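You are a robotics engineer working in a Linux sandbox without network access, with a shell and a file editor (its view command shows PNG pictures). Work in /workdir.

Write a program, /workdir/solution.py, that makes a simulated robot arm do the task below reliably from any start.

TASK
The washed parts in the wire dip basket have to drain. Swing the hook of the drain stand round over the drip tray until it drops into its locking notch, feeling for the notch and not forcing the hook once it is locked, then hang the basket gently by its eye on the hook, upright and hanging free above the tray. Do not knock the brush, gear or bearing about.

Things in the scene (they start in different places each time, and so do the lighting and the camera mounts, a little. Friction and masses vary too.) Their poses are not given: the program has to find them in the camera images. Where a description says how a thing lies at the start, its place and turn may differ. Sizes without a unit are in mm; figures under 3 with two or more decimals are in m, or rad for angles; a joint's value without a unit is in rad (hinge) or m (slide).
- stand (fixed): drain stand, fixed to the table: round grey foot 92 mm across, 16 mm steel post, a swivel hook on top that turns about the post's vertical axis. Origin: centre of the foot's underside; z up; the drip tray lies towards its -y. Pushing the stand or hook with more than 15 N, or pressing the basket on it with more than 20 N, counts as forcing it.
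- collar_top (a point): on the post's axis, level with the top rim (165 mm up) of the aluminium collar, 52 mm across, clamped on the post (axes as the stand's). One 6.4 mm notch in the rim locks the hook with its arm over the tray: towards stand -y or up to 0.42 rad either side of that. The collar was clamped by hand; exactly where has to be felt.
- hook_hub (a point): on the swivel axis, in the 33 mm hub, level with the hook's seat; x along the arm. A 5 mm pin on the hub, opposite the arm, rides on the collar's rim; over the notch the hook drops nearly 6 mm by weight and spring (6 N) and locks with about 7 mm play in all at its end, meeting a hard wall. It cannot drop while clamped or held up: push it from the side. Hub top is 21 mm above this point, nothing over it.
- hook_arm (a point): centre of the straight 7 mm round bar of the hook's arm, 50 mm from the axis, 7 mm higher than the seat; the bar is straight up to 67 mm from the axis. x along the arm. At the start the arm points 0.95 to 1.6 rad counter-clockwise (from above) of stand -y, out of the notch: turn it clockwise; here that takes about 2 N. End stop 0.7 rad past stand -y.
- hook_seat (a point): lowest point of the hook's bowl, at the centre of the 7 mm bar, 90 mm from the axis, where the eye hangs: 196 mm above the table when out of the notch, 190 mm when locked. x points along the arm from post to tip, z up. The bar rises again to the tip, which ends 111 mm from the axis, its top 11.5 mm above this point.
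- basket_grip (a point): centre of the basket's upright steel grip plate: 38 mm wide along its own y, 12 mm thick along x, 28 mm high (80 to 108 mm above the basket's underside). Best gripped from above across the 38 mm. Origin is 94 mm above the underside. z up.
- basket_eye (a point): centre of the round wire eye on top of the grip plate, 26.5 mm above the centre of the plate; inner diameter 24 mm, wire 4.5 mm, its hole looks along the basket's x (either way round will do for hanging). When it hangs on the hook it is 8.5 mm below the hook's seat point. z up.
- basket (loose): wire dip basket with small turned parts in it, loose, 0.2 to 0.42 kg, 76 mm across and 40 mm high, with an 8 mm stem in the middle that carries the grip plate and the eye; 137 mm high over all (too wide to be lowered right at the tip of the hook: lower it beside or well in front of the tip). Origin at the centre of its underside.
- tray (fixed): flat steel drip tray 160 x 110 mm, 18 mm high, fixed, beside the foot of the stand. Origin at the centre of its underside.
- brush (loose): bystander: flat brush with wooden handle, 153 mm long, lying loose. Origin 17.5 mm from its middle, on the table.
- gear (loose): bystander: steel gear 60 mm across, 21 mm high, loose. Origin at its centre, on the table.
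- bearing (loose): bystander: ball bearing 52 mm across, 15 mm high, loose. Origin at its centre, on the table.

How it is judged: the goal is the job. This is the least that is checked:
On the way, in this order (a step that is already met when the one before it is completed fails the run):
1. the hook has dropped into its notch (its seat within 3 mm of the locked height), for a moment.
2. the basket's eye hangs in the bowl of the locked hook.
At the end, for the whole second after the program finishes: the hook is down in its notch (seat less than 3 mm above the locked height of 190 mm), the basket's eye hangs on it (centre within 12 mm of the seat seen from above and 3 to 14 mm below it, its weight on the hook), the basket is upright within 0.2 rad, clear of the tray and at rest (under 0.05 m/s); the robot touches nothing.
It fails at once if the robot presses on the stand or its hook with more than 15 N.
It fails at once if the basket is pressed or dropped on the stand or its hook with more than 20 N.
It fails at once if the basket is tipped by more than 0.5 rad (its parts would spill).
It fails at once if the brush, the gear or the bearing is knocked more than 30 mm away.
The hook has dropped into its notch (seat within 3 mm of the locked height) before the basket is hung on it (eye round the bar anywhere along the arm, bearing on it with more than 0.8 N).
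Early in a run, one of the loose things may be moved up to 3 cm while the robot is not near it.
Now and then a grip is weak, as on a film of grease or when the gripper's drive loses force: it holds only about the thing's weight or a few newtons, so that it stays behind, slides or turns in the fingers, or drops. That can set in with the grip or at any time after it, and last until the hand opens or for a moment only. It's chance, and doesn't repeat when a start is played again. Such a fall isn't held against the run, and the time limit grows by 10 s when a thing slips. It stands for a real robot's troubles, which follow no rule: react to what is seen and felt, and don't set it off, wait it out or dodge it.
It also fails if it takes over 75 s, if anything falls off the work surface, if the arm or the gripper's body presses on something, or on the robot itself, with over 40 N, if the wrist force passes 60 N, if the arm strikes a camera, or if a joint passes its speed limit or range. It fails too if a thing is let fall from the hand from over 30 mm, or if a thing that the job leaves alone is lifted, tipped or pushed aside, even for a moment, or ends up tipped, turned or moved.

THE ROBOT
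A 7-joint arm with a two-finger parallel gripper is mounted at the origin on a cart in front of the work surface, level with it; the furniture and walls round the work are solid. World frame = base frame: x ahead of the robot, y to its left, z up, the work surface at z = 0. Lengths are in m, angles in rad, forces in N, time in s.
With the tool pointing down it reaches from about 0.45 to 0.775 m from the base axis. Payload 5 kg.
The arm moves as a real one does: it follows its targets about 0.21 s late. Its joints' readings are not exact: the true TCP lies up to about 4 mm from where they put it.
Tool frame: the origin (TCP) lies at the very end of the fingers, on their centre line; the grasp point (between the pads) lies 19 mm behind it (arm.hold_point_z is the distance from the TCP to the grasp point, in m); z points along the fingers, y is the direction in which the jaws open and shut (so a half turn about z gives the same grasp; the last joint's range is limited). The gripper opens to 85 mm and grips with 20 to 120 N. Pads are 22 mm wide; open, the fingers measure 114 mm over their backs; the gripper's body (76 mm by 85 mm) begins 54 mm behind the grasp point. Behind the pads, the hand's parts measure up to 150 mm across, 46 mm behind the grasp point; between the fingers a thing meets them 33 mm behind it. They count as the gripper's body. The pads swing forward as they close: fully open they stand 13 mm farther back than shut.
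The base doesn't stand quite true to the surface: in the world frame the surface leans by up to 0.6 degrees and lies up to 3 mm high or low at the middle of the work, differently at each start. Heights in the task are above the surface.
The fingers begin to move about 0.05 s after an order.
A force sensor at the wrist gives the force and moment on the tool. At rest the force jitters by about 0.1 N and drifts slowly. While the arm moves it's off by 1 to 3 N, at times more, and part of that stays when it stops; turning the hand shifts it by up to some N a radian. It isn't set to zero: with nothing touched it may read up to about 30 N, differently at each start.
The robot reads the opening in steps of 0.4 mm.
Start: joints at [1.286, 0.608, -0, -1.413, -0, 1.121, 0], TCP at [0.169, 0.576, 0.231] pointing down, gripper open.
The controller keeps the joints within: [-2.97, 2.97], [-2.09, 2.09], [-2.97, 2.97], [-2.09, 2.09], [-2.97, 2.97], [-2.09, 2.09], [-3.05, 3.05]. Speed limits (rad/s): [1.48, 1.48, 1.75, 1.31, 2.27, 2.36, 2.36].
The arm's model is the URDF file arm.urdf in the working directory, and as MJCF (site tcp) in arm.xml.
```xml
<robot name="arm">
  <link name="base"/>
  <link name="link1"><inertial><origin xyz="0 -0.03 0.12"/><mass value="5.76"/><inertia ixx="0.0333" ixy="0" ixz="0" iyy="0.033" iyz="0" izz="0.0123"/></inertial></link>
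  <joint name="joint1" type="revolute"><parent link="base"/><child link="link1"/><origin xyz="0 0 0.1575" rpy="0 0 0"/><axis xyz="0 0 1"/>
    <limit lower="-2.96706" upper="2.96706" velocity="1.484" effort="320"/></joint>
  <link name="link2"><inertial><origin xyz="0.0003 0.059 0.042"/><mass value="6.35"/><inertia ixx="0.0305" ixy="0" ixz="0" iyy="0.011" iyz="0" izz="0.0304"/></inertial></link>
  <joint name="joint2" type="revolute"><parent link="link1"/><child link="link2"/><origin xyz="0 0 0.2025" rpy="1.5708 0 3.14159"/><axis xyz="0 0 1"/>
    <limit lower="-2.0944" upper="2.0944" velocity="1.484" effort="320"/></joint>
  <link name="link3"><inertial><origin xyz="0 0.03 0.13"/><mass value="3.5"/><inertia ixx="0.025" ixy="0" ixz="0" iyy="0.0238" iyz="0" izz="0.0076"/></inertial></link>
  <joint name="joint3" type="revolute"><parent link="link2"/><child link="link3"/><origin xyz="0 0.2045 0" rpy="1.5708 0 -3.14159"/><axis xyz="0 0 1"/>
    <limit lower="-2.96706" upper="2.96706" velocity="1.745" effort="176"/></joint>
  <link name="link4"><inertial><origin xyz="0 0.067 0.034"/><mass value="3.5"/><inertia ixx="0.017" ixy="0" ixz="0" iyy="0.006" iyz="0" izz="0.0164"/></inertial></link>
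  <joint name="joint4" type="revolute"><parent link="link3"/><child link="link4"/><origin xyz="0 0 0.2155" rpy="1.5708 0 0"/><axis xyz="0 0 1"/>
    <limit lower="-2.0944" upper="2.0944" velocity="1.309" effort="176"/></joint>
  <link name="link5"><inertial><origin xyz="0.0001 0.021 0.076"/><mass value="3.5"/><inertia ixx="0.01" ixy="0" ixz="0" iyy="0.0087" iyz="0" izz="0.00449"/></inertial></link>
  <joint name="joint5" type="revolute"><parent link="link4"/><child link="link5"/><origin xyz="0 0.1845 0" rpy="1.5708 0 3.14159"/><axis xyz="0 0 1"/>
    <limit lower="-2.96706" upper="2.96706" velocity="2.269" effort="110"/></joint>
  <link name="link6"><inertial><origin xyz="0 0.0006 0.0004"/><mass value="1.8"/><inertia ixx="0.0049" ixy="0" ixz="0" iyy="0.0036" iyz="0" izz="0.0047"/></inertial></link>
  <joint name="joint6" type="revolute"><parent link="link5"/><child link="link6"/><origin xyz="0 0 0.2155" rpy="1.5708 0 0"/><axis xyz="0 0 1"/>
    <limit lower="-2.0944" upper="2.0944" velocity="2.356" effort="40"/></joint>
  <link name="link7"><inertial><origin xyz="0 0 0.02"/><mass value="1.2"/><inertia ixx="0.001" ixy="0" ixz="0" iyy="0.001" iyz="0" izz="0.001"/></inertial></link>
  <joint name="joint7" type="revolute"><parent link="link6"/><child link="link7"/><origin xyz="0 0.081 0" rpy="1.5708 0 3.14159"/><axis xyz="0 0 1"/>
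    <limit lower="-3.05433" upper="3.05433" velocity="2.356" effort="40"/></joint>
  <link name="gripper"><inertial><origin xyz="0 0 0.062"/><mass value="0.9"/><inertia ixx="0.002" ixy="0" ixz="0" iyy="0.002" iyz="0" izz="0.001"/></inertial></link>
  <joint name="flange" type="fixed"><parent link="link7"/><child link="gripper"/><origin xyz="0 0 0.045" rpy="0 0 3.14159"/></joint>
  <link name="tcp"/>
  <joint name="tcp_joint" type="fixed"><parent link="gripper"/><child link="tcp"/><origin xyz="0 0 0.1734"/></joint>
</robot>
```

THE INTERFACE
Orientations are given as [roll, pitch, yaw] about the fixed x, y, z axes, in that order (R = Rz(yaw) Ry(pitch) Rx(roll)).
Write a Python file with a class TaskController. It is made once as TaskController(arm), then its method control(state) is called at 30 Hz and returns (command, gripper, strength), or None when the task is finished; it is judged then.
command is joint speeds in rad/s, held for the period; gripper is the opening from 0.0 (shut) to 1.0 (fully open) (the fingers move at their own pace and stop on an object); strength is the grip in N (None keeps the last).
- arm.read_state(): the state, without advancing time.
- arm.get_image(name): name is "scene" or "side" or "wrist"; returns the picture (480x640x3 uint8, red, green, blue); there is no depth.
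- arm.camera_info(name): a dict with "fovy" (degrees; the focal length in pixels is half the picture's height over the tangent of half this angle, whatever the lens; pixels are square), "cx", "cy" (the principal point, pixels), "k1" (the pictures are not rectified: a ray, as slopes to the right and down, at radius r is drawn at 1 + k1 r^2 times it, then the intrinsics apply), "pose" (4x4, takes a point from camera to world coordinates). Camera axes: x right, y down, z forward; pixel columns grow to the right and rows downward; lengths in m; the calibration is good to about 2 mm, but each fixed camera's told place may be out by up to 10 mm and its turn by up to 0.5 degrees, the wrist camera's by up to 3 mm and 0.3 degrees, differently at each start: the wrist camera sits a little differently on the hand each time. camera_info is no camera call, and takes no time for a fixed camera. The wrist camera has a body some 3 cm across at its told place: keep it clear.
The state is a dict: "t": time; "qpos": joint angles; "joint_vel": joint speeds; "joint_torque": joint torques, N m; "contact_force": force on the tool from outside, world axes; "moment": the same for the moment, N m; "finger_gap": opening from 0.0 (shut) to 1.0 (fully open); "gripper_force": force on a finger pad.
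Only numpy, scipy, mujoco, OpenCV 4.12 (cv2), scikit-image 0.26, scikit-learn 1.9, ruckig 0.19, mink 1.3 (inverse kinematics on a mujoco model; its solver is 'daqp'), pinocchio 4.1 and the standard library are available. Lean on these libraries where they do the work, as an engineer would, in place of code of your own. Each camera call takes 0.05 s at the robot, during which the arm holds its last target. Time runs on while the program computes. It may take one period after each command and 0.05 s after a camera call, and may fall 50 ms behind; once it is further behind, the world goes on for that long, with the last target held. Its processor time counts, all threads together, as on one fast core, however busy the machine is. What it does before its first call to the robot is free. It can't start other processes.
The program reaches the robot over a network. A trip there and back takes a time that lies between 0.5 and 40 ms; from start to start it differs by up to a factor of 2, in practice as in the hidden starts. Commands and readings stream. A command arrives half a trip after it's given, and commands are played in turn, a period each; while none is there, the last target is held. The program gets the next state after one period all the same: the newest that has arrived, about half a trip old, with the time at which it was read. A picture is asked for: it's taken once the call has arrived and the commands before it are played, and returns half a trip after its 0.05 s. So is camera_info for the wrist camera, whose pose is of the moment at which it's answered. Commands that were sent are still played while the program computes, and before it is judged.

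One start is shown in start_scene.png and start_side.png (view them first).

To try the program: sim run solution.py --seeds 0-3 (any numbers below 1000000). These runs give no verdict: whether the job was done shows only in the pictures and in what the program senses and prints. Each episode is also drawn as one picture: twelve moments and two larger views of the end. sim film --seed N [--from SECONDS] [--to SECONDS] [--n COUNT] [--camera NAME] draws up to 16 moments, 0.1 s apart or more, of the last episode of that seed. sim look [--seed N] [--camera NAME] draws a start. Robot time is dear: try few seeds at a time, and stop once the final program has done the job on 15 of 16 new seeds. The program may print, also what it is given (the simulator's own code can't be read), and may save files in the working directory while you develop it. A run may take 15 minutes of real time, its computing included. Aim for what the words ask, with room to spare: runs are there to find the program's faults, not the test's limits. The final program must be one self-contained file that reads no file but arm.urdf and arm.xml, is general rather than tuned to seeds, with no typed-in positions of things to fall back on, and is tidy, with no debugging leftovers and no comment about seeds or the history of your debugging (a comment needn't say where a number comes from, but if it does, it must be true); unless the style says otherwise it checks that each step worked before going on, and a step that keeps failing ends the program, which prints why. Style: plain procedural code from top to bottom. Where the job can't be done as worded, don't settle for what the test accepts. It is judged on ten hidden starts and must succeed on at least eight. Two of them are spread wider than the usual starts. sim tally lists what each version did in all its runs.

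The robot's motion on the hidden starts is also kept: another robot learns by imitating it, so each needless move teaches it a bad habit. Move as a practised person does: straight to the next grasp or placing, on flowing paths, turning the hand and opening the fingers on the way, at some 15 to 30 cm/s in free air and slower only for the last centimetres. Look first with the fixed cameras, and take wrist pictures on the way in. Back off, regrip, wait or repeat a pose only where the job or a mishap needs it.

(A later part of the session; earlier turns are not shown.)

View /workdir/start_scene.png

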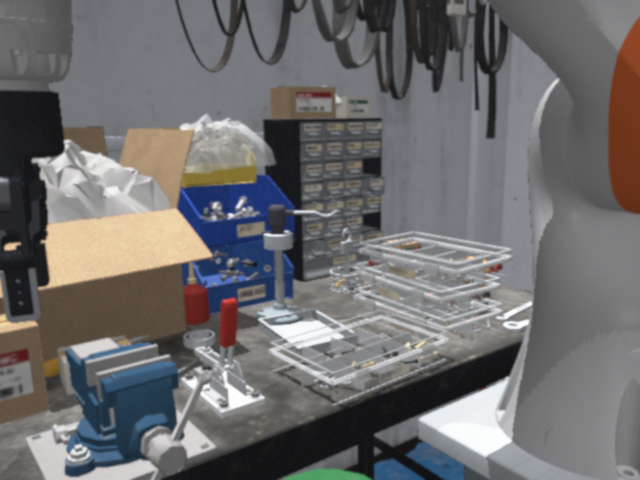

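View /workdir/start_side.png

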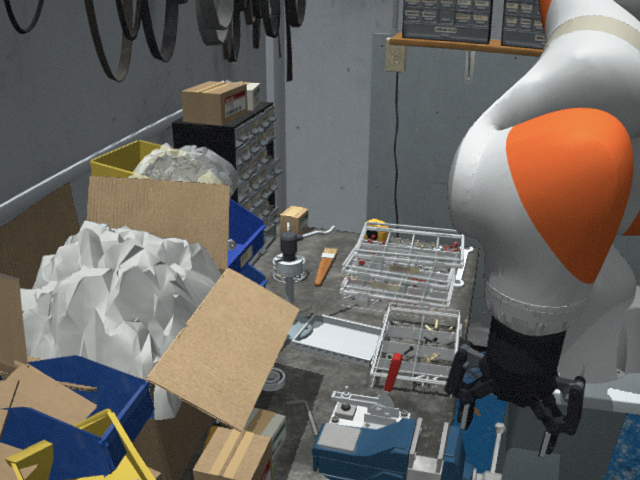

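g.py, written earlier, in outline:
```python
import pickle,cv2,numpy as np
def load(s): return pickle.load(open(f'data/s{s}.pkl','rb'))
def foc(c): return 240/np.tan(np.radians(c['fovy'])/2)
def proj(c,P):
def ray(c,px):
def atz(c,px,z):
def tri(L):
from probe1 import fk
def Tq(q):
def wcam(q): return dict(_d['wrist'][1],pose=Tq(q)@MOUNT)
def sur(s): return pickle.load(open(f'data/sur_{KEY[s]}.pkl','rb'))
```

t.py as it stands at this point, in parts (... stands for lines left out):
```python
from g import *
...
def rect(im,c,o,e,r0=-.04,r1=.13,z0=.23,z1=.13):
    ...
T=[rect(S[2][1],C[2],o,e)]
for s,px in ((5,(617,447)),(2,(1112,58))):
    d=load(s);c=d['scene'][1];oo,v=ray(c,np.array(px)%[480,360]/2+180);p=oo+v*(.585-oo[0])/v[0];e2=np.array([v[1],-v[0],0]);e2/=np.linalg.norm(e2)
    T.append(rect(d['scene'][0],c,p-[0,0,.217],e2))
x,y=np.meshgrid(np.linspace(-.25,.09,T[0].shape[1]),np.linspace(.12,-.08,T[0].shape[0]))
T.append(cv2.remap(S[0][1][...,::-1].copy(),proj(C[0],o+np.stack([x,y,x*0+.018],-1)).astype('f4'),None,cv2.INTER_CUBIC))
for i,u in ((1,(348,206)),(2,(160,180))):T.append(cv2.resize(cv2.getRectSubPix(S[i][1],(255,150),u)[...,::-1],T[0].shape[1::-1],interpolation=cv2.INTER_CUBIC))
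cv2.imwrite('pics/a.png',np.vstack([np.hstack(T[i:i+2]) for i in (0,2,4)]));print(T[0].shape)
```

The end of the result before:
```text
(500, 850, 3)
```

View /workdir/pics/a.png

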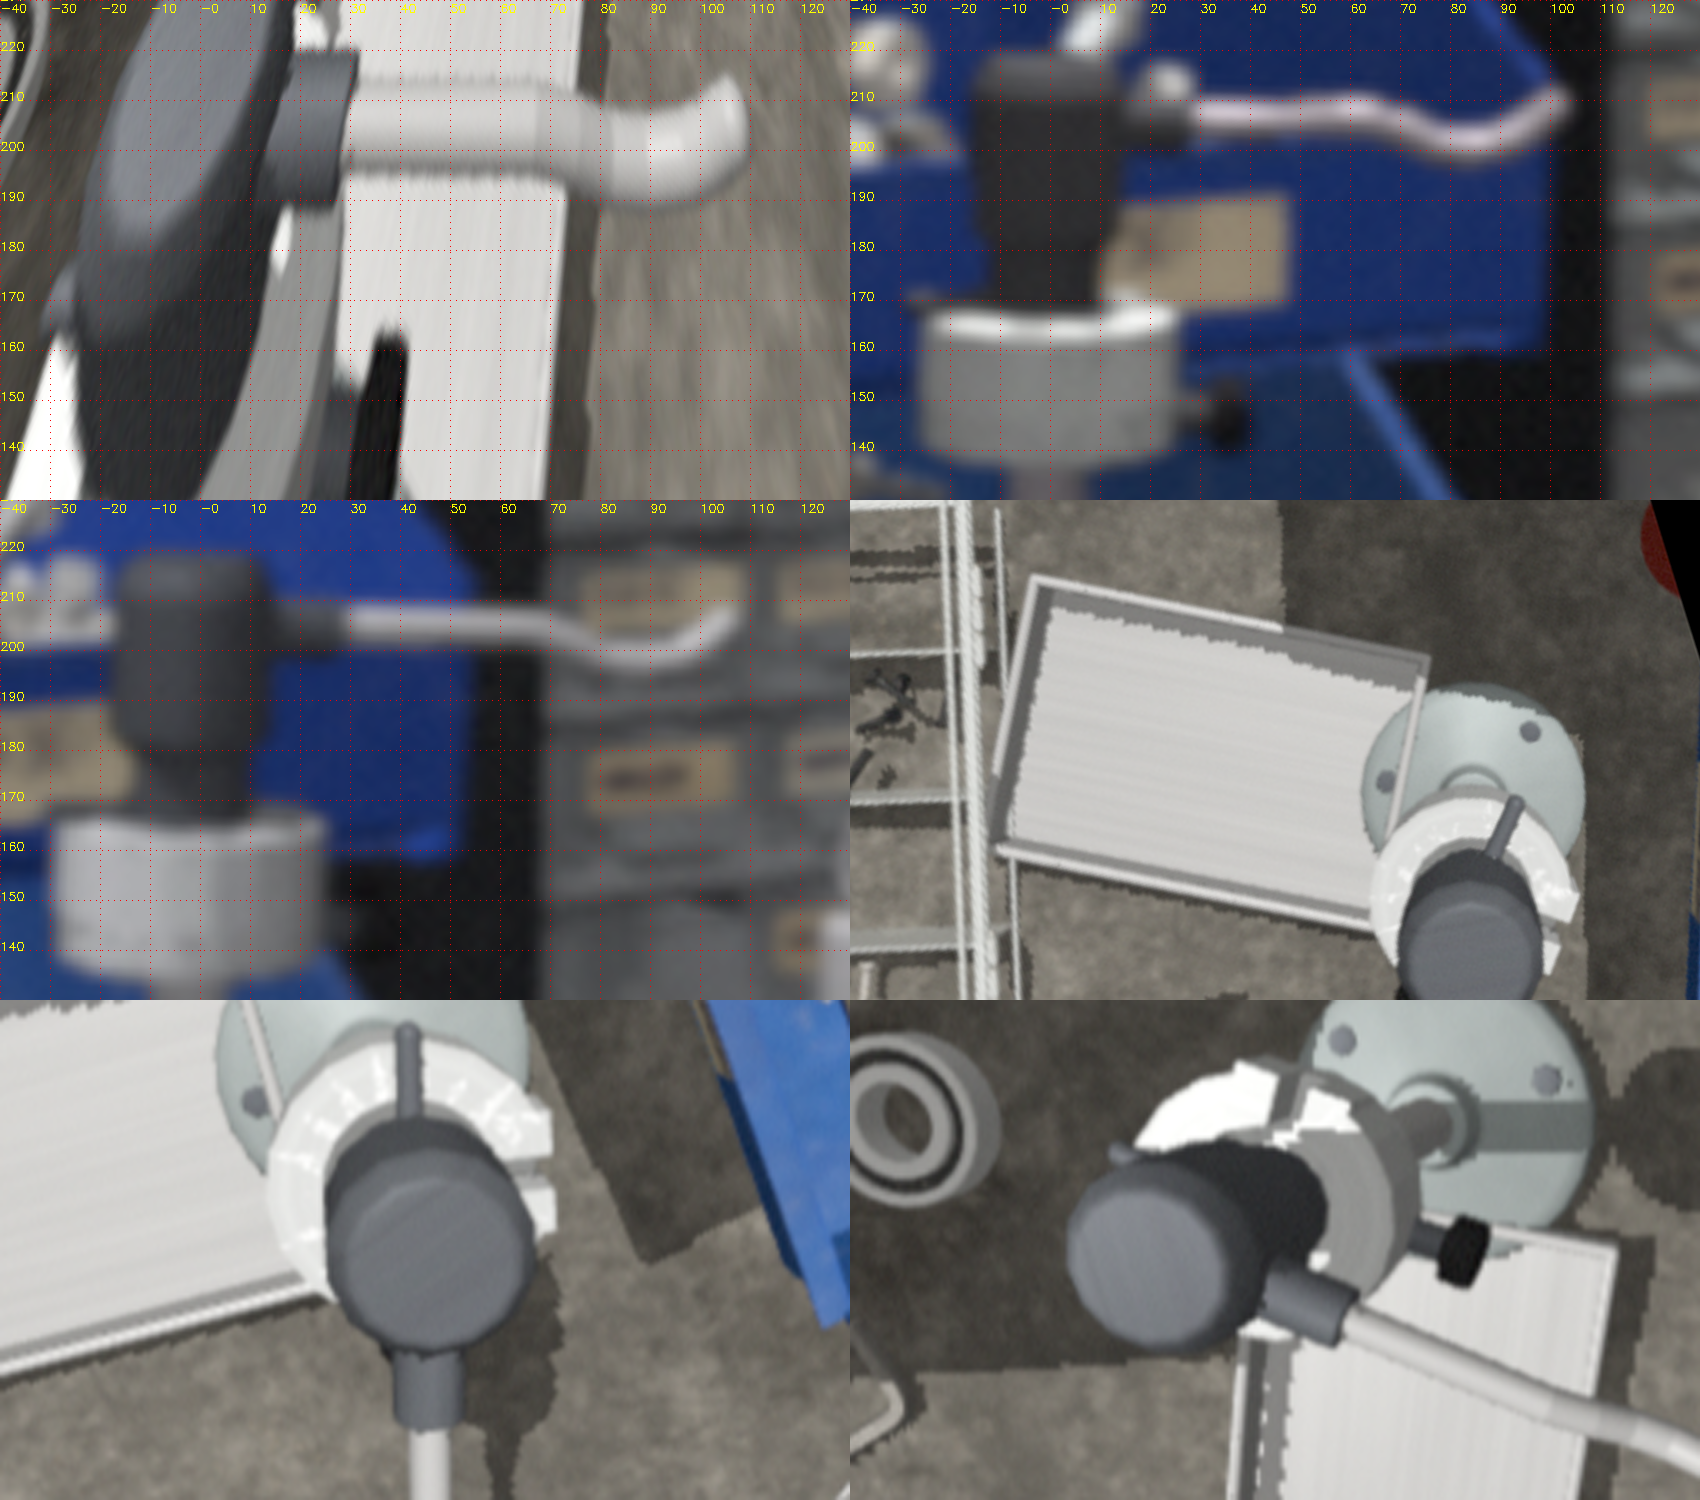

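```bash
cd /workdir; cat > vis.py <<'E'
import cv2
import numpy as np
from scipy.spatial.transform import Rotation
cv2.setNumThreads(1)
MM = 0.001
SEAT_FREE = 0.196
# ---------------------------------------------------------------- shapes
# A shape is a table of edge samples: point, tangent, signed radius (how far the outline lies
# beside the point), shade (1: lighter than its ground, -1: darker, 0: either) and the direction
# from which the sample can be seen (zero: from anywhere). Shapes are written in mm.

def samples(points, tangents, radius, shade, facing):
    count = len(points)
    sides = (radius, -radius) if radius else (0.0,)
    return np.vstack([np.column_stack([points * MM, tangents, np.full(count, side * MM),
                                       np.full(count, shade), np.broadcast_to(facing, (count, 3))])
                      for side in sides]).astype(np.float32)


def line(start, end, count, radius=0.0, shade=0, facing=(0, 0, 0)):
    span = np.subtract(end, start)
    points = start + np.outer((np.arange(count) + 0.5) / count, span)
    return samples(points, np.tile(span / np.linalg.norm(span), (count, 1)), radius, shade, facing)


def circle(height, size, count, radius=0.0, shade=0, upright=False, near_half=False):
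    angle = (np.arange(count)[:, None] + 0.5) * 2 * np.pi / count
    u, v = np.eye(3)[[1, 2] if upright else [0, 1]]
    outward = np.cos(angle) * u + np.sin(angle) * v
    return samples(size * outward + [0, 0, height], np.cos(angle) * v - np.sin(angle) * u,
                   radius, shade, outward * near_half)


# Stand and hook: origin on the axis, level with the seat; x along the arm.
STAND = np.vstack([line((0, 0, -12), (0, 0, 16), 4, 16.3), line((0, 0, -56), (0, 0, -33), 4, 26, 1),
                   circle(-31, 26, 12), circle(-58, 26, 12, near_half=True), circle(20, 14.5, 8),
                   circle(-31, 14, 8, near_half=True), line((0, 0, -150), (0, 0, -70), 5, 8)])
HUB = np.vstack([circle(16, 16.3, 32), circle(-12, 16.3, 20, near_half=True)])
BAR_PATH = [(30, 0, 7), (48, 0, 7), (67, 0, 7), (80, 0, 1.7), (90, 0, 0), (99, 0, 1.7), (108, 0, 7)]
BAR = np.vstack([line(a, b, 3, 3.4, 1) for a, b in zip(BAR_PATH, BAR_PATH[1:])])
HOOK = np.vstack([HUB, BAR, line((18, 0, 7), (28, 0, 7), 4, 6), line((29, -3, 10), (29, 3, 10), 3),
                  line((-30, 0, -28.5), (-18, 0, -28.5), 3, 2.5, -1)])
# Tray: origin under the post; x towards the tray's far end.
TRAY = np.vstack([line((40, side, 18), (175, side, 18), 16) for side in (-55, 55)]
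                 + [line((180, -50, 18), (180, 50, 18), 8)])
# Basket: origin at the centre of its underside; the eye looks along x.
RIM = circle(39, 37, 24, 1.6, 1)
STEM = line((0, 0, 45), (0, 0, 78), 4, 4)
EYE = circle(120.5, 14.25, 20, 2.25, 1, upright=True)
CORNERS = np.array([(6, 19, 0), (-6, 19, 0), (-6, -19, 0), (6, -19, 0), (6, 19, 0)])
PLATE = np.vstack([edge for a, b, count in zip(CORNERS, CORNERS[1:], (3, 7, 3, 7)) for edge in (
    line(a + (0, 0, 107.5), b + (0, 0, 107.5), count),
    line(a + (0, 0, 80.5), b + (0, 0, 80.5), count, facing=a + b),
    line(a + (0, 0, 82), a + (0, 0, 106), 3))])
BASKET = np.vstack([RIM, STEM, PLATE, EYE])


def make_view(image, info, pose, hidden=()):
    """A picture's edge fields (sharp and blurred), with the camera that took it."""
    grey = np.sqrt(cv2.cvtColor(image, cv2.COLOR_RGB2GRAY).astype(np.float32))
    seen = np.ones(grey.shape, np.float32)
    for outline in hidden:
        cv2.fillConvexPoly(seen, outline, 0.0)
    fields = []
    for blur, soft in ((0.8, 0.35), (2.0, 0.15)):
        smooth = cv2.GaussianBlur(grey, (0, 0), blur)
        gx, gy = (cv2.Sobel(smooth, -1, *order, scale=0.125) for order in ((1, 0), (0, 1)))
        weight = seen / (cv2.magnitude(gx, gy) + soft)
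        fields.append(cv2.merge([gx * weight, gy * weight]))
    return dict(info, pose=pose, sharp=fields[0], blurred=fields[1])


def to_pixels(camera, x, y, z):
    z = np.maximum(z, 0.01)
    x, y = x / z, y / z
    focal = float(240 / np.tan(np.radians(camera["fovy"]) / 2))
    scale = focal * (1 + float(camera["k1"]) * np.minimum(x * x + y * y, 1.2))
    return x * scale + float(camera["cx"]), y * scale + float(camera["cy"])


def outline(view, shape, poses):
    """Pixels, picture normals and visibility of a shape at poses (x, y, z, yaw, pitch)."""
    to_camera = view["pose"][:3, :3].T
    turn = (to_camera @ Rotation.from_euler("ZY", poses[:, 3:]).as_matrix()).astype(np.float32)
    turn = turn.transpose(1, 0, 2)
    origin = (to_camera @ (poses[:, :3] - view["pose"][:3, 3]).T).astype(np.float32)
    point = turn @ shape[:, :3].T + origin[:, :, None]
    (x, y, z), (tx, ty, tz) = point, turn @ shape[:, 3:6].T
    normal = np.stack([ty * z - tz * y, tz * x - tx * z, tx * y - ty * x])
    normal /= np.sqrt((normal * normal).sum(0)) + 1e-9
    visible = ((turn @ shape[:, 8:].T) * point).sum(0) <= 0
    return to_pixels(view, *(point + shape[:, 6] * normal)), normal, visible


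def match(views, shape, poses, field="sharp"):
    """How well the shape's edges at each pose agree with the pictures, from 0 to 1."""
    scores = np.zeros(len(poses))
    sign = -np.sign(shape[:, 6]) * shape[:, 7]
    batch = 40000 // len(shape)
    for view in views:
        for first in range(0, len(poses), batch):
            (u, v), normal, visible = outline(view, shape, poses[first:first + batch])
            gradient = cv2.remap(view[field], u, v, cv2.INTER_LINEAR)
            across = gradient[..., 0] * normal[0] + gradient[..., 1] * normal[1]
            along = gradient[..., 0] * normal[1] - gradient[..., 1] * normal[0]
            agree = np.where(sign == 0, np.abs(across), sign * across) - 0.5 * np.abs(along)
            scores[first:first + batch] += (agree * visible).sum(1) / visible.sum(1)
            yield
    return scores / len(views)


def refine(views, shape, pose, spread, rounds=7):
    """Best pose near the given one, by a shrinking cloud of trials; returns it and its score."""
    random = np.random.default_rng(0)
    centre, covariance = np.array(pose, float), np.diag(np.square(spread))
    for index in range(rounds):
        trials = random.multivariate_normal(centre, covariance, 120)
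        trials[0] = pose
        scores = yield from match(views, shape, trials, "blurred" if index < 2 else "sharp")
        best = trials[np.argsort(-scores)[:12]]
        covariance = 0.8 * (best - centre).T @ (best - centre) / len(best) + 0.05 * covariance
        pose, centre = best[0], best[:6].mean(0)
    return pose, scores.max()


def grid(pose, **offsets):
    """All poses made by adding the given offsets to x, y, z, yaw or pitch."""
    axes = [offsets.get(name, [0.0]) for name in ("x", "y", "z", "yaw", "pitch")]
    return pose + np.stack(np.meshgrid(*axes), -1).reshape(-1, 5)


def within_reach(height, step):
    poses = grid([0, 0, height, 0, 0], x=np.arange(0.35, 0.8, step), y=np.arange(-0.5, 0.5, step))
    reach = np.hypot(poses[:, 0], poses[:, 1])
    return poses[(reach > 0.4) & (reach < 0.78)]


def peaks(poses, scores, count, apart):
    """The best poses that lie apart from one another."""
    poses = poses[np.argsort(-scores)[:2000]]
    found = []
    while len(poses) and len(found) < count:
        found.append(poses[0])
        poses = poses[np.linalg.norm(poses[:, :2] - poses[0, :2], axis=1) > apart]
    return found
E
cat >> g.py <<'E'
import time
def run(gen):
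    try:
        while 1: next(gen)
    except StopIteration as e: return e.value
def draw(V,im,view,items,size=160,out=480):
    (u,v),n,vis=V.outline(view,items[0][0],np.array([items[0][1]]));c=np.array([(u.min()+u.max())/2,(v.min()+v.max())/2]);k=out/size
    I=cv2.warpAffine(im[...,::-1].copy(),np.array([[k,0,out/2-k*c[0]],[0,k,out/2-k*c[1]]]),(out,out),flags=cv2.INTER_CUBIC)
    for sh,p in items:
        (u,v),n,vis=V.outline(view,sh,np.array([p]))
        for a,b in zip(u[vis],v[vis]):cv2.circle(I,(int(round((a-c[0])*k+out/2)),int(round((b-c[1])*k+out/2))),1,(0,0,255),-1)
    return I
def sheet(fn,T,n=4):
    T=T+[T[0]*0]*(-len(T)%n);cv2.imwrite(fn,np.vstack([np.hstack(T[i:i+n]) for i in range(0,len(T),n)]))
E
cat > t.py <<'E'
from g import *
import vis as V
from vis import *
T=[];T2=[]
for s in range(16):
    d=load(s);t0=time.process_time()
    vs=[make_view(*d[c],np.array(d[c][1]['pose'])) for c in('scene','side')]
    P=within_reach(SEAT_FREE,.005);sc=run(match(vs[:1],STAND,P,'blurred'))
    R=[run(refine(vs[:1],STAND,p,[.003,.003,.002,0,0],4)) for p in peaks(P,sc,6,.04)];R.sort(key=lambda r:-r[1])
    a=R[0][0];r=a[:3]-vs[0]['pose'][:3,3];r/=np.linalg.norm(r)
    P=np.vstack([grid(a+np.r_[r*k,0,0],z=np.arange(-.036,.037,.003)) for k in np.arange(-.15,.15,.003)])
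    sc=run(match(vs[1:],STAND,P));b=P[sc.argmax()]
    # triangulate
    A=0;B=0
    for v,p in zip(vs,(a,b)):
        o=v['pose'][:3,3];r=p[:3]-o;r/=np.linalg.norm(r);M=np.eye(3)-np.outer(r,r);A=A+M;B=B+M@o
    x=np.linalg.solve(A,B);zz=x[2];x[2]=SEAT_FREE
    for v,p in zip(vs,(a,b)):
        o=v['pose'][:3,3];r=p[:3]-o;r/=np.linalg.norm(r);o+=(np.eye(3)-np.outer(r,r))@(x-o)
    P=grid(np.r_[x,0,0],yaw=np.arange(-np.pi,np.pi,.02),z=[-.002,0,.002]);s2=run(match(vs,BAR,P));h=P[s2.argmax()]
    t1=time.process_time()
    P=within_reach(0,.005);sh=np.vstack([RIM[::2],STEM,circle(2,37,12,1.2,1,near_half=True)]);s3=run(match(vs,sh,P))
    Q=np.vstack([grid(p,yaw=np.arange(0,np.pi,.35)) for p in P[np.argsort(-s3)[:300]]]);s4=run(match(vs,BASKET,Q))
    RB=[run(refine(vs,BASKET,p,[.003,.003,.002,.2,0],5)) for p in peaks(Q,s4,3,.04)];RB.sort(key=lambda r:-r[1])
    print(s,h[:4],'%.3f'%zz,np.round([R[0][1],R[2][1],sc.max(),s2.max()],2),RB[0][0][:4],np.round([r[1] for r in RB],2),'%.2f %.2f'%(t1-t0,time.process_time()-t1))
    for c,v in zip(('scene','side'),vs):T.append(draw(V,d[c][0],v,[(STAND,h),(BAR,h)],130,240));T2.append(draw(V,d[c][0],v,[(BASKET,RB[0][0])],100,240))
sheet('pics/a.png',T+T2,8)
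E
export OMP_NUM_THREADS=1 OPENBLAS_NUM_THREADS=1; python3 t.py
```

View /workdir/pics/a.png

```text
0 [ 0.5919  0.1084  0.196  -1.8416] 0.190 [0.45 0.43 0.38 0.55] [ 0.6139 -0.1119 -0.0044  2.3465] [0.25 0.14 0.08] 0.06 0.08
1 [ 0.5933  0.1725  0.198  -1.5216] 0.193 [0.39 0.32 0.31 0.6 ] [ 0.6254 -0.0748  0.0014  0.1771] [0.17 0.12 0.09] 0.05 0.08
2 [ 0.5963  0.113   0.196  -1.9816] 0.182 [0.45 0.42 0.35 0.43] [ 0.6672 -0.1181 -0.0018  2.1767] [0.15 0.14 0.13] 0.05 0.08
3 [ 0.5699  0.1186  0.196  -1.8816] 0.201 [0.46 0.45 0.32 0.44] [ 0.6565 -0.106   0.      1.7122] [0.12 0.1  0.09] 0.05 0.08
4 [ 0.604   0.1443  0.198  -1.7416] 0.194 [0.43 0.39 0.34 0.5 ] [ 0.5544  0.1708 -0.004   1.0629] [0.09 0.09 0.08] 0.05 0.08
5 [ 0.5952  0.1741  0.198  -1.8416] 0.198 [0.45 0.37 0.33 0.62] [0.6509 0.0963 0.0012 0.3943] [0.1  0.1  0.09] 0.05 0.08
6 [ 0.5884  0.1344  0.198  -2.2016] 0.204 [0.48 0.46 0.35 0.63] [ 0.5229  0.1733 -0.0009  1.0351] [0.15 0.1  0.09] 0.05 0.09
7 [ 0.6006  0.1657  0.194  -1.9416] 0.191 [0.38 0.29 0.24 0.46] [ 0.635  -0.2655  0.0002  1.754 ] [0.09 0.08 0.07] 0.05 0.09
8 [ 0.5747  0.188   0.198  -1.9216] 0.206 [0.44 0.4  0.34 0.44] [ 0.5402  0.2044 -0.0003  1.1171] [0.11 0.1  0.09] 0.05 0.09
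9 [ 0.6083  0.1339  0.198  -1.7416] 0.182 [0.46 0.42 0.36 0.56] [0.5462 0.1709 0.0028 1.0475] [0.13 0.12 0.11] 0.05 0.08
10 [ 0.6095  0.1509  0.198  -1.8016] 0.192 [0.4  0.37 0.3  0.53] [ 0.6691 -0.0782  0.0017  2.65  ] [0.18 0.1  0.1 ] 0.05 0.09
11 [ 0.5949  0.1244  0.198  -2.1216] 0.186 [0.44 0.4  0.33 0.62] [ 0.4743  0.1919 -0.0042  1.0664] [0.13 0.12 0.11] 0.05 0.09
12 [ 0.5834  0.1782  0.198  -2.2616] 0.195 [0.44 0.41 0.31 0.64] [ 0.6507 -0.1508  0.0008  1.2561] [0.19 0.11 0.09] 0.05 0.08
13 [ 0.5964  0.1706  0.198  -2.0616] 0.197 [0.44 0.41 0.34 0.64] [ 0.4313 -0.1817  0.0006  0.162 ] [0.11 0.09 0.08] 0.05 0.08
14 [ 0.6071  0.1259  0.198  -1.5616] 0.192 [0.43 0.4  0.36 0.64] [ 0.6918 -0.0749  0.0002  2.5949] [0.17 0.12 0.11] 0.05 0.08
15 [ 0.5953  0.1564  0.196  -1.8416] 0.185 [0.4  0.36 0.28 0.47] [ 0.6014  0.1553 -0.0074  1.0897] [0.1  0.09 0.07] 0.05 0.08
```

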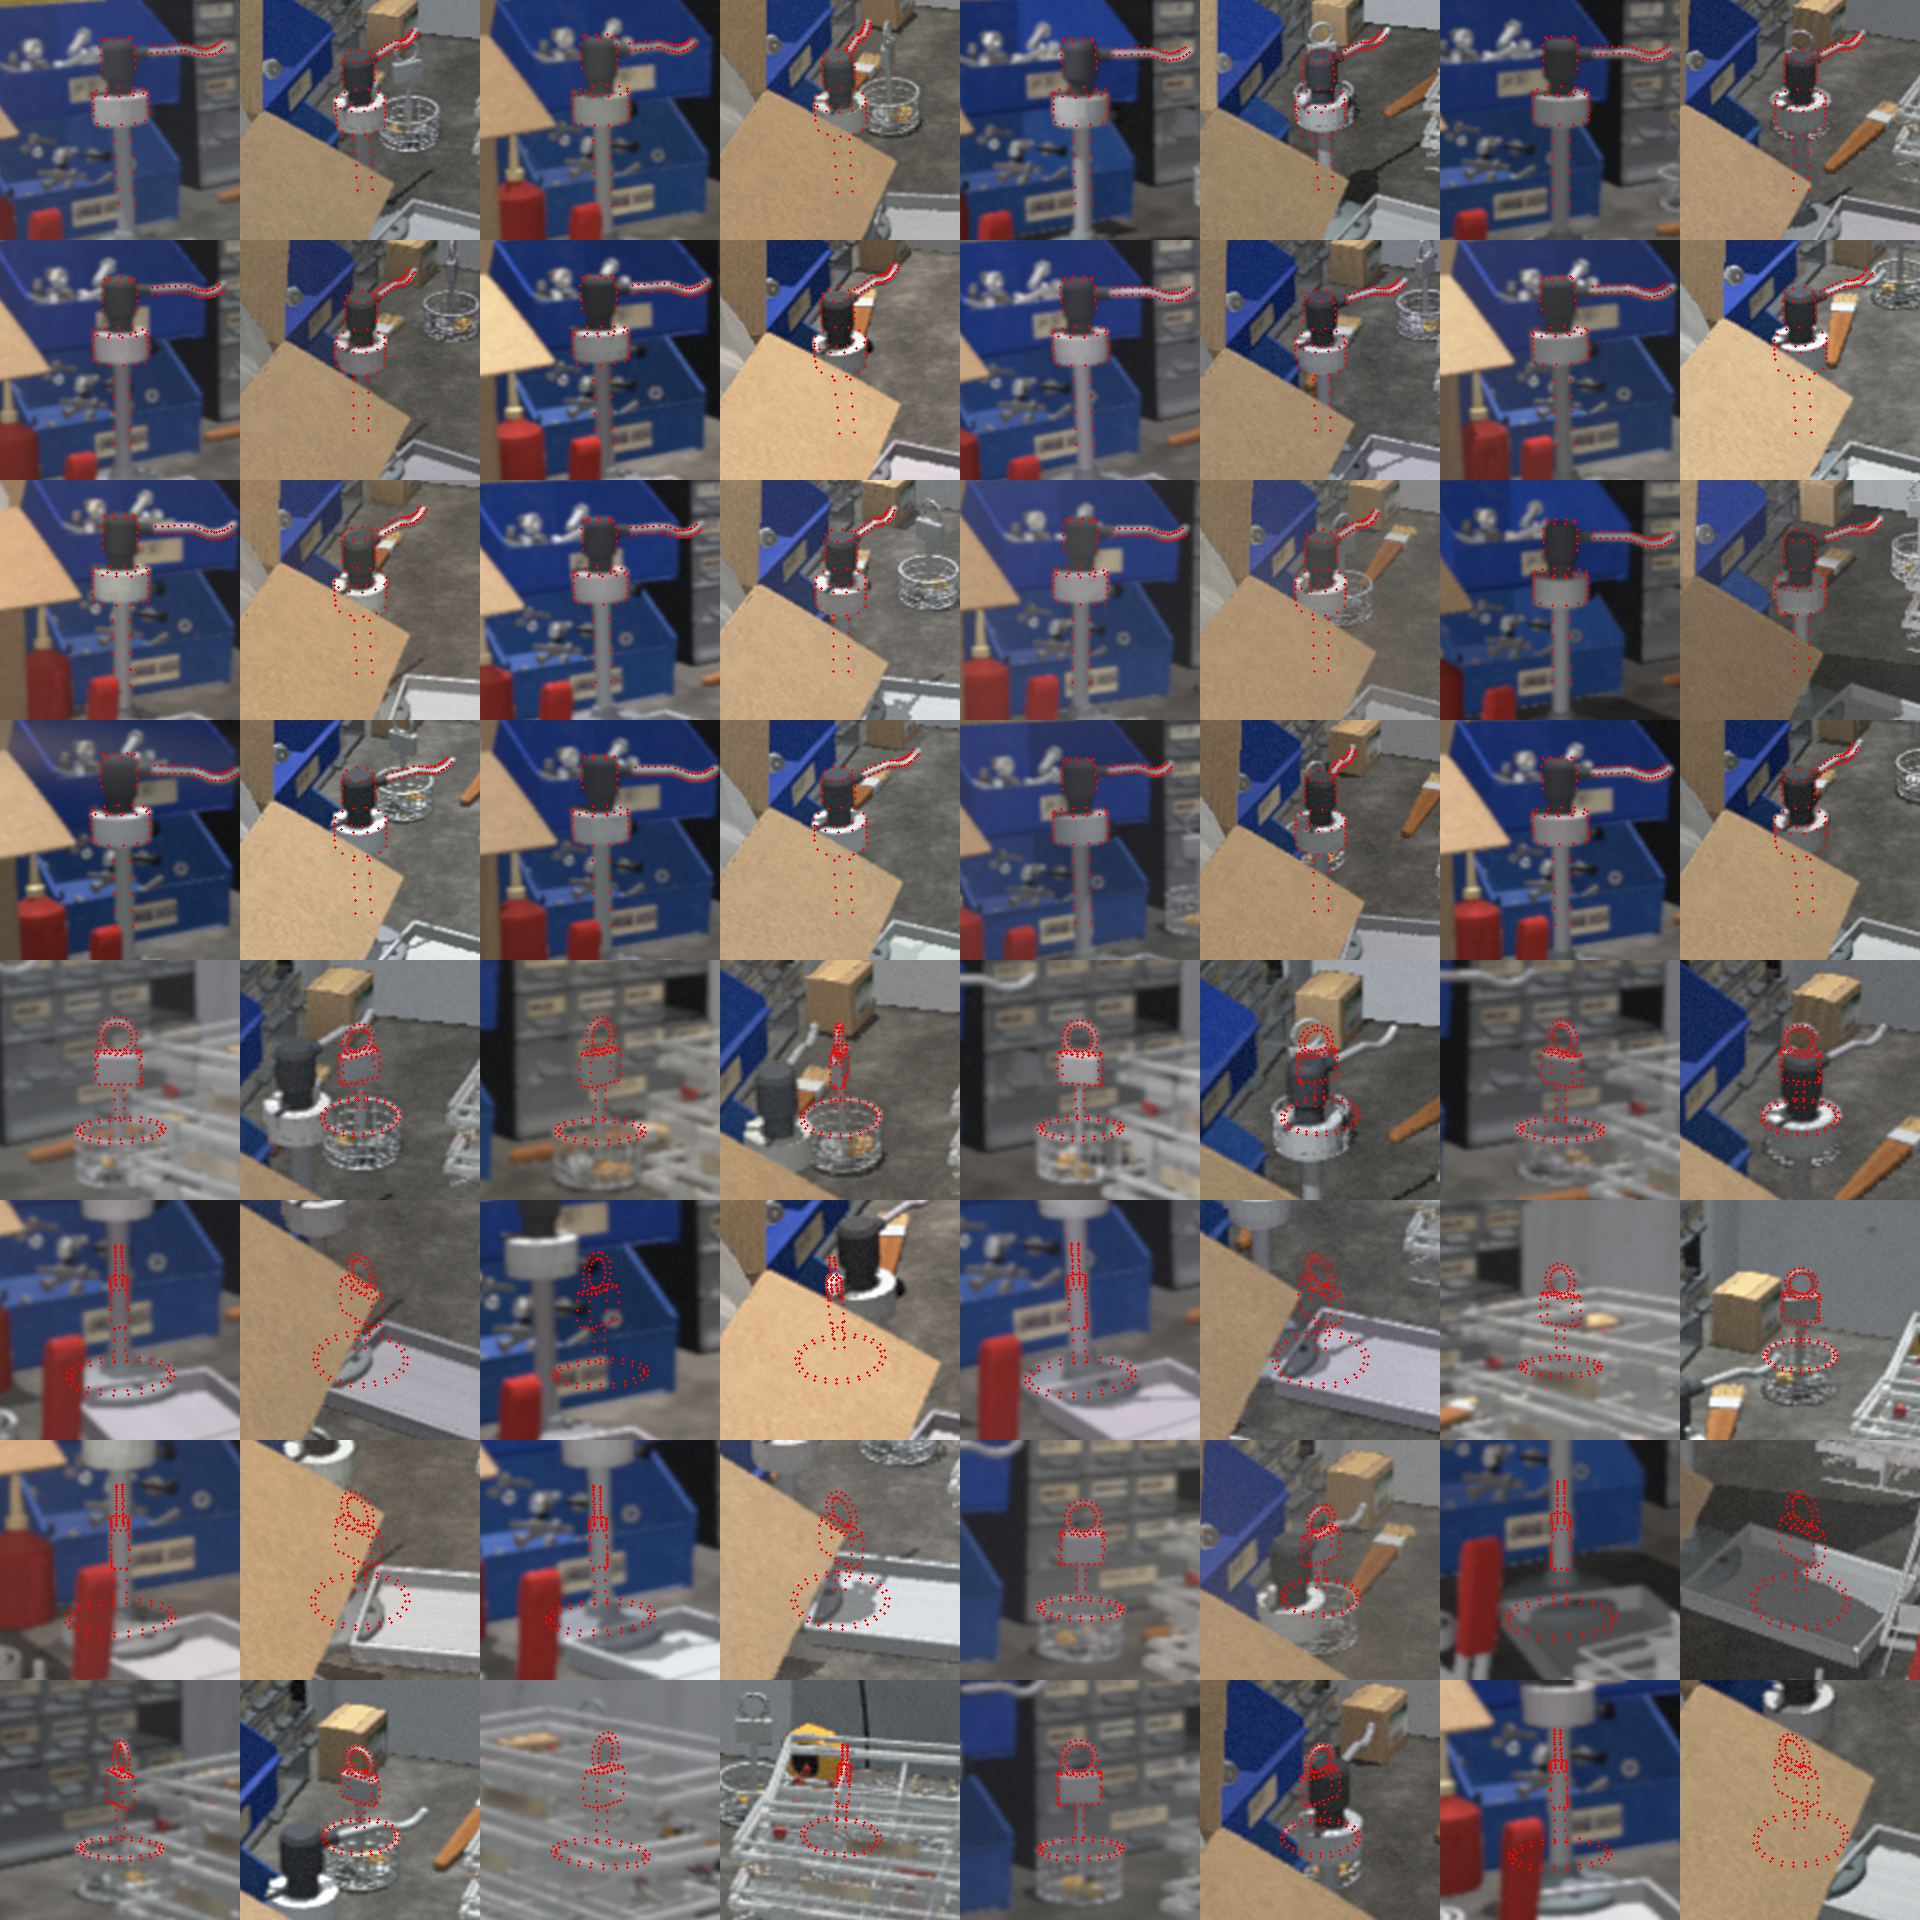

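```bash
cd /workdir; cat >> vis.py <<'E'

def search_basket(view, poses):
    scores = yield from match([view], np.vstack([RIM, STEM]), poses)
    turns = np.arange(0, np.pi, 0.2)
    poses = np.vstack([grid(pose, yaw=turns) for pose in poses[np.argsort(-scores)[:400]]])
    scores = yield from match([view], BASKET, poses)
    fits = []
    for pose in peaks(poses, scores, 4, 0.03):
        fits.append((yield from refine([view], BASKET, pose, [0.002, 0.002, 0.002, 0.2, 0])))
    return sorted(fits, key=lambda fit: -fit[1])

def hand_outlines(camera, gap):
    import itertools
    half=gap*.0425;out=[]
    for box in ([(-.013,.013),(half-.002,half+.018),(-.06,.002)],[(-.013,.013),(-half+.002,-half-.018),(-.06,.002)],[(-.02,.02),(half-.002,.08),(-.06,-.033)],[(-.02,.02),(-half+.002,-.08),(-.06,-.033)]):
        p=(np.array(list(itertools.product(*box)))-camera['mount'][:3,3])@camera['mount'][:3,:3]
        out.append(cv2.convexHull(np.column_stack(to_pixels(camera,*p.T)).astype(np.int32)))
    return out
E
cat > t.py <<'E'
from g import *
import vis as V
from vis import *
for s in range(16):
    d=load(s);t0=time.process_time()
    vs=[make_view(*d[c],np.array(d[c][1]['pose'])) for c in('scene','side')]
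    P=within_reach(0,.003);P=P[np.hypot(P[:,0]-.55,P[:,1]-.15)>.16]
    R=[run(search_basket(v,P)) for v in vs]
    print(s,[(r[0][0][[0,1,3]].round(3).tolist(),np.round([x[1] for x in r[:2]],2).tolist()) for r in R],'%.2f'%(time.process_time()-t0))
T=[];T2=[]
for s,h in ((2,[.596,.113,.196,-1.98,0]),(8,[.575,.188,.196,-1.92,0]),(11,[.595,.124,.196,-2.12,0])):
    log,pics=sur(s);S=[p for p in pics if p[0]=='still']
    for i,p in enumerate(S):
        c=wcam(p[3]['qpos']);v=make_view(p[1],c,c['pose'],hand_outlines(dict(c,mount=MOUNT),p[3]['finger_gap']));t0=time.process_time()
        if i<3:
            r=np.arange(-.03,.031,.002);P=grid(np.array(h),x=r,y=r,yaw=np.arange(-.12,.13,.04));sc=run(match([v],HOOK,P,'blurred'))
            a,sc=run(refine([v],HOOK,P[sc.argmax()],[.0015,.0015,.004,.03,0],9))
            P=grid(a*[1,1,1,0,0]-[0,0,.196,0,0],yaw=np.arange(2.2,4,.01));s2=run(match([v],TRAY,P,'blurred'))
            print(s,i,'hook',a,round(sc,2),P[s2.argmax(),3].round(2),s2.max().round(2),'%.2f'%(time.process_time()-t0));T.append(draw(V,p[1],v,[(HOOK,a),(TRAY,P[s2.argmax()])],300,380))
        if i>0:
            R=run(search_basket(v,within_reach(0,.003)));print(s,i,'   basket',R[0][0],np.round([r[1] for r in R],2),'%.2f'%(time.process_time()-t0))
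            if i>1:T2.append(draw(V,p[1],v,[(BASKET,R[0][0])],170,380))
sheet('pics/a.png',T+[T[0]*0]+T2,5)
E
export OMP_NUM_THREADS=1 OPENBLAS_NUM_THREADS=1; python3 t.py
```

View /workdir/pics/a.png

```text
0 [([0.604, -0.109, 2.215], [0.24, 0.1]), ([0.606, -0.081, 1.833], [0.26, 0.17])] 0.22
1 [([0.635, 0.001, 0.976], [0.16, 0.12]), ([0.626, -0.079, 0.199], [0.22, 0.22])] 0.21
2 [([0.628, -0.091, 1.991], [0.24, 0.19]), ([0.667, -0.09, 2.436], [0.2, 0.18])] 0.21
3 [([0.661, -0.107, 1.86], [0.19, 0.17]), ([0.356, 0.338, 0.219], [0.17, 0.16])] 0.21
4 [([0.662, -0.018, 0.975], [0.14, 0.12]), ([0.736, -0.258, 0.345], [0.22, 0.17])] 0.21
5 [([0.674, -0.02, 0.98], [0.14, 0.13]), ([0.46, -0.428, 0.163], [0.16, 0.16])] 0.21
6 [([0.653, -0.002, 0.974], [0.16, 0.15]), ([0.581, -0.244, 0.275], [0.22, 0.16])] 0.21
7 [([0.691, -0.277, 0.848], [0.14, 0.12]), ([0.632, -0.254, 0.99], [0.2, 0.16])] 0.21
8 [([0.662, -0.02, 0.989], [0.14, 0.14]), ([0.511, -0.311, 2.31], [0.2, 0.19])] 0.21
9 [([0.653, -0.017, 0.972], [0.14, 0.14]), ([0.594, -0.116, 1.451], [0.2, 0.18])] 0.21
10 [([0.673, -0.085, 2.332], [0.26, 0.13]), ([0.665, -0.056, 2.683], [0.17, 0.16])] 0.20
11 [([0.645, -0.011, 0.985], [0.18, 0.13]), ([0.564, -0.236, 0.873], [0.15, 0.14])] 0.20
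12 [([0.66, -0.16, 1.274], [0.15, 0.14]), ([0.65, -0.145, 1.26], [0.26, 0.17])] 0.21
13 [([0.669, -0.032, 0.976], [0.16, 0.11]), ([0.543, -0.286, 1.64], [0.18, 0.17])] 0.22
14 [([0.682, -0.069, 2.327], [0.27, 0.12]), ([0.387, 0.277, 0.17], [0.28, 0.19])] 0.21
15 [([0.614, -0.006, 0.987], [0.15, 0.13]), ([0.557, -0.206, 3.236], [0.19, 0.17])] 0.22
2 0 hook [ 0.5772  0.1125  0.1867 -1.995   0.    ] 0.54 2.97 0.58 0.03
2 1 hook [ 0.5779  0.1117  0.1855 -1.9965  0.    ] 0.36 2.91 0.54 0.02
2 1    basket [0.4852 0.1872 0.0048 1.3892 0.    ] [0.17 0.14 0.12 0.12] 0.18
2 2 hook [ 0.5771  0.1154  0.1972 -2.0076  0.    ] 0.34 2.96 0.53 0.02
2 2    basket [ 0.6761 -0.1141 -0.0022  2.3012  0.    ] [0.25 0.13 0.12 0.11] 0.17
2 3    basket [ 0.6772 -0.1123 -0.0025  2.0134  0.    ] [0.31 0.19 0.13 0.11] 0.15
2 4    basket [ 0.679  -0.1103 -0.0051  2.5546  0.    ] [0.23 0.12 0.12 0.1 ] 0.15
2 5    basket [ 0.6761 -0.1108 -0.0012  2.1771  0.    ] [0.27 0.17 0.14 0.14] 0.14
2 6    basket [ 0.6765 -0.1112 -0.0041  2.1516  0.    ] [0.33 0.17 0.1  0.09] 0.15
8 0 hook [ 0.5816  0.1834  0.1958 -1.9272  0.    ] 0.64 3.22 0.61 0.02
8 1 hook [ 0.5813  0.183   0.1929 -1.9403  0.    ] 0.48 3.23 0.64 0.03
8 1    basket [ 0.5542  0.1251 -0.0096  2.7656  0.    ] [0.25 0.21 0.16 0.13] 0.17
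8 2 hook [ 0.582   0.1874  0.191  -1.9685  0.    ] 0.32 3.28 0.69 0.02
8 2    basket [ 0.5231 -0.2852 -0.0026  2.6892  0.    ] [0.24 0.19 0.16 0.15] 0.17
8 3    basket [ 0.5241 -0.2825 -0.0027  2.6115  0.    ] [0.31 0.21 0.21 0.11] 0.14
8 4    basket [ 0.5258 -0.2806 -0.0036  2.0804  0.    ] [0.31 0.14 0.12 0.1 ] 0.14
8 5    basket [ 0.5226 -0.2831 -0.0048  2.5876  0.    ] [0.23 0.18 0.16 0.15] 0.14
8 6    basket [ 0.5235 -0.2823 -0.0009  2.0561  0.    ] [0.28 0.1  0.08 0.07] 0.15
11 0 hook [ 0.572   0.1337  0.1812 -2.1392  0.    ] 0.5 2.89 0.51 0.02
11 1 hook [ 0.5737  0.1351  0.1881 -2.1439  0.    ] 0.39 2.96 0.52 0.03
11 1    basket [ 0.528   0.0555 -0.0028  2.5648  0.    ] [0.3  0.16 0.13 0.12] 0.18
11 2 hook [ 0.572   0.136   0.1927 -2.1655  0.    ] 0.35 2.91 0.48 0.02
11 2    basket [ 0.5309 -0.2136 -0.0061  1.8812  0.    ] [0.38 0.17 0.11 0.11] 0.17
11 3    basket [ 0.5332 -0.2107 -0.0034  1.8273  0.    ] [0.33 0.19 0.14 0.09] 0.15
11 4    basket [ 0.5333 -0.208  -0.0068  1.7686  0.    ] [0.27 0.2  0.12 0.11] 0.15
11 5    basket [ 0.5302 -0.211  -0.0075  1.8132  0.    ] [0.25 0.17 0.12 0.1 ] 0.14
11 6    basket [ 0.5324 -0.2106 -0.003   1.8392  0.    ] [0.25 0.16 0.15 0.1 ] 0.15
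```

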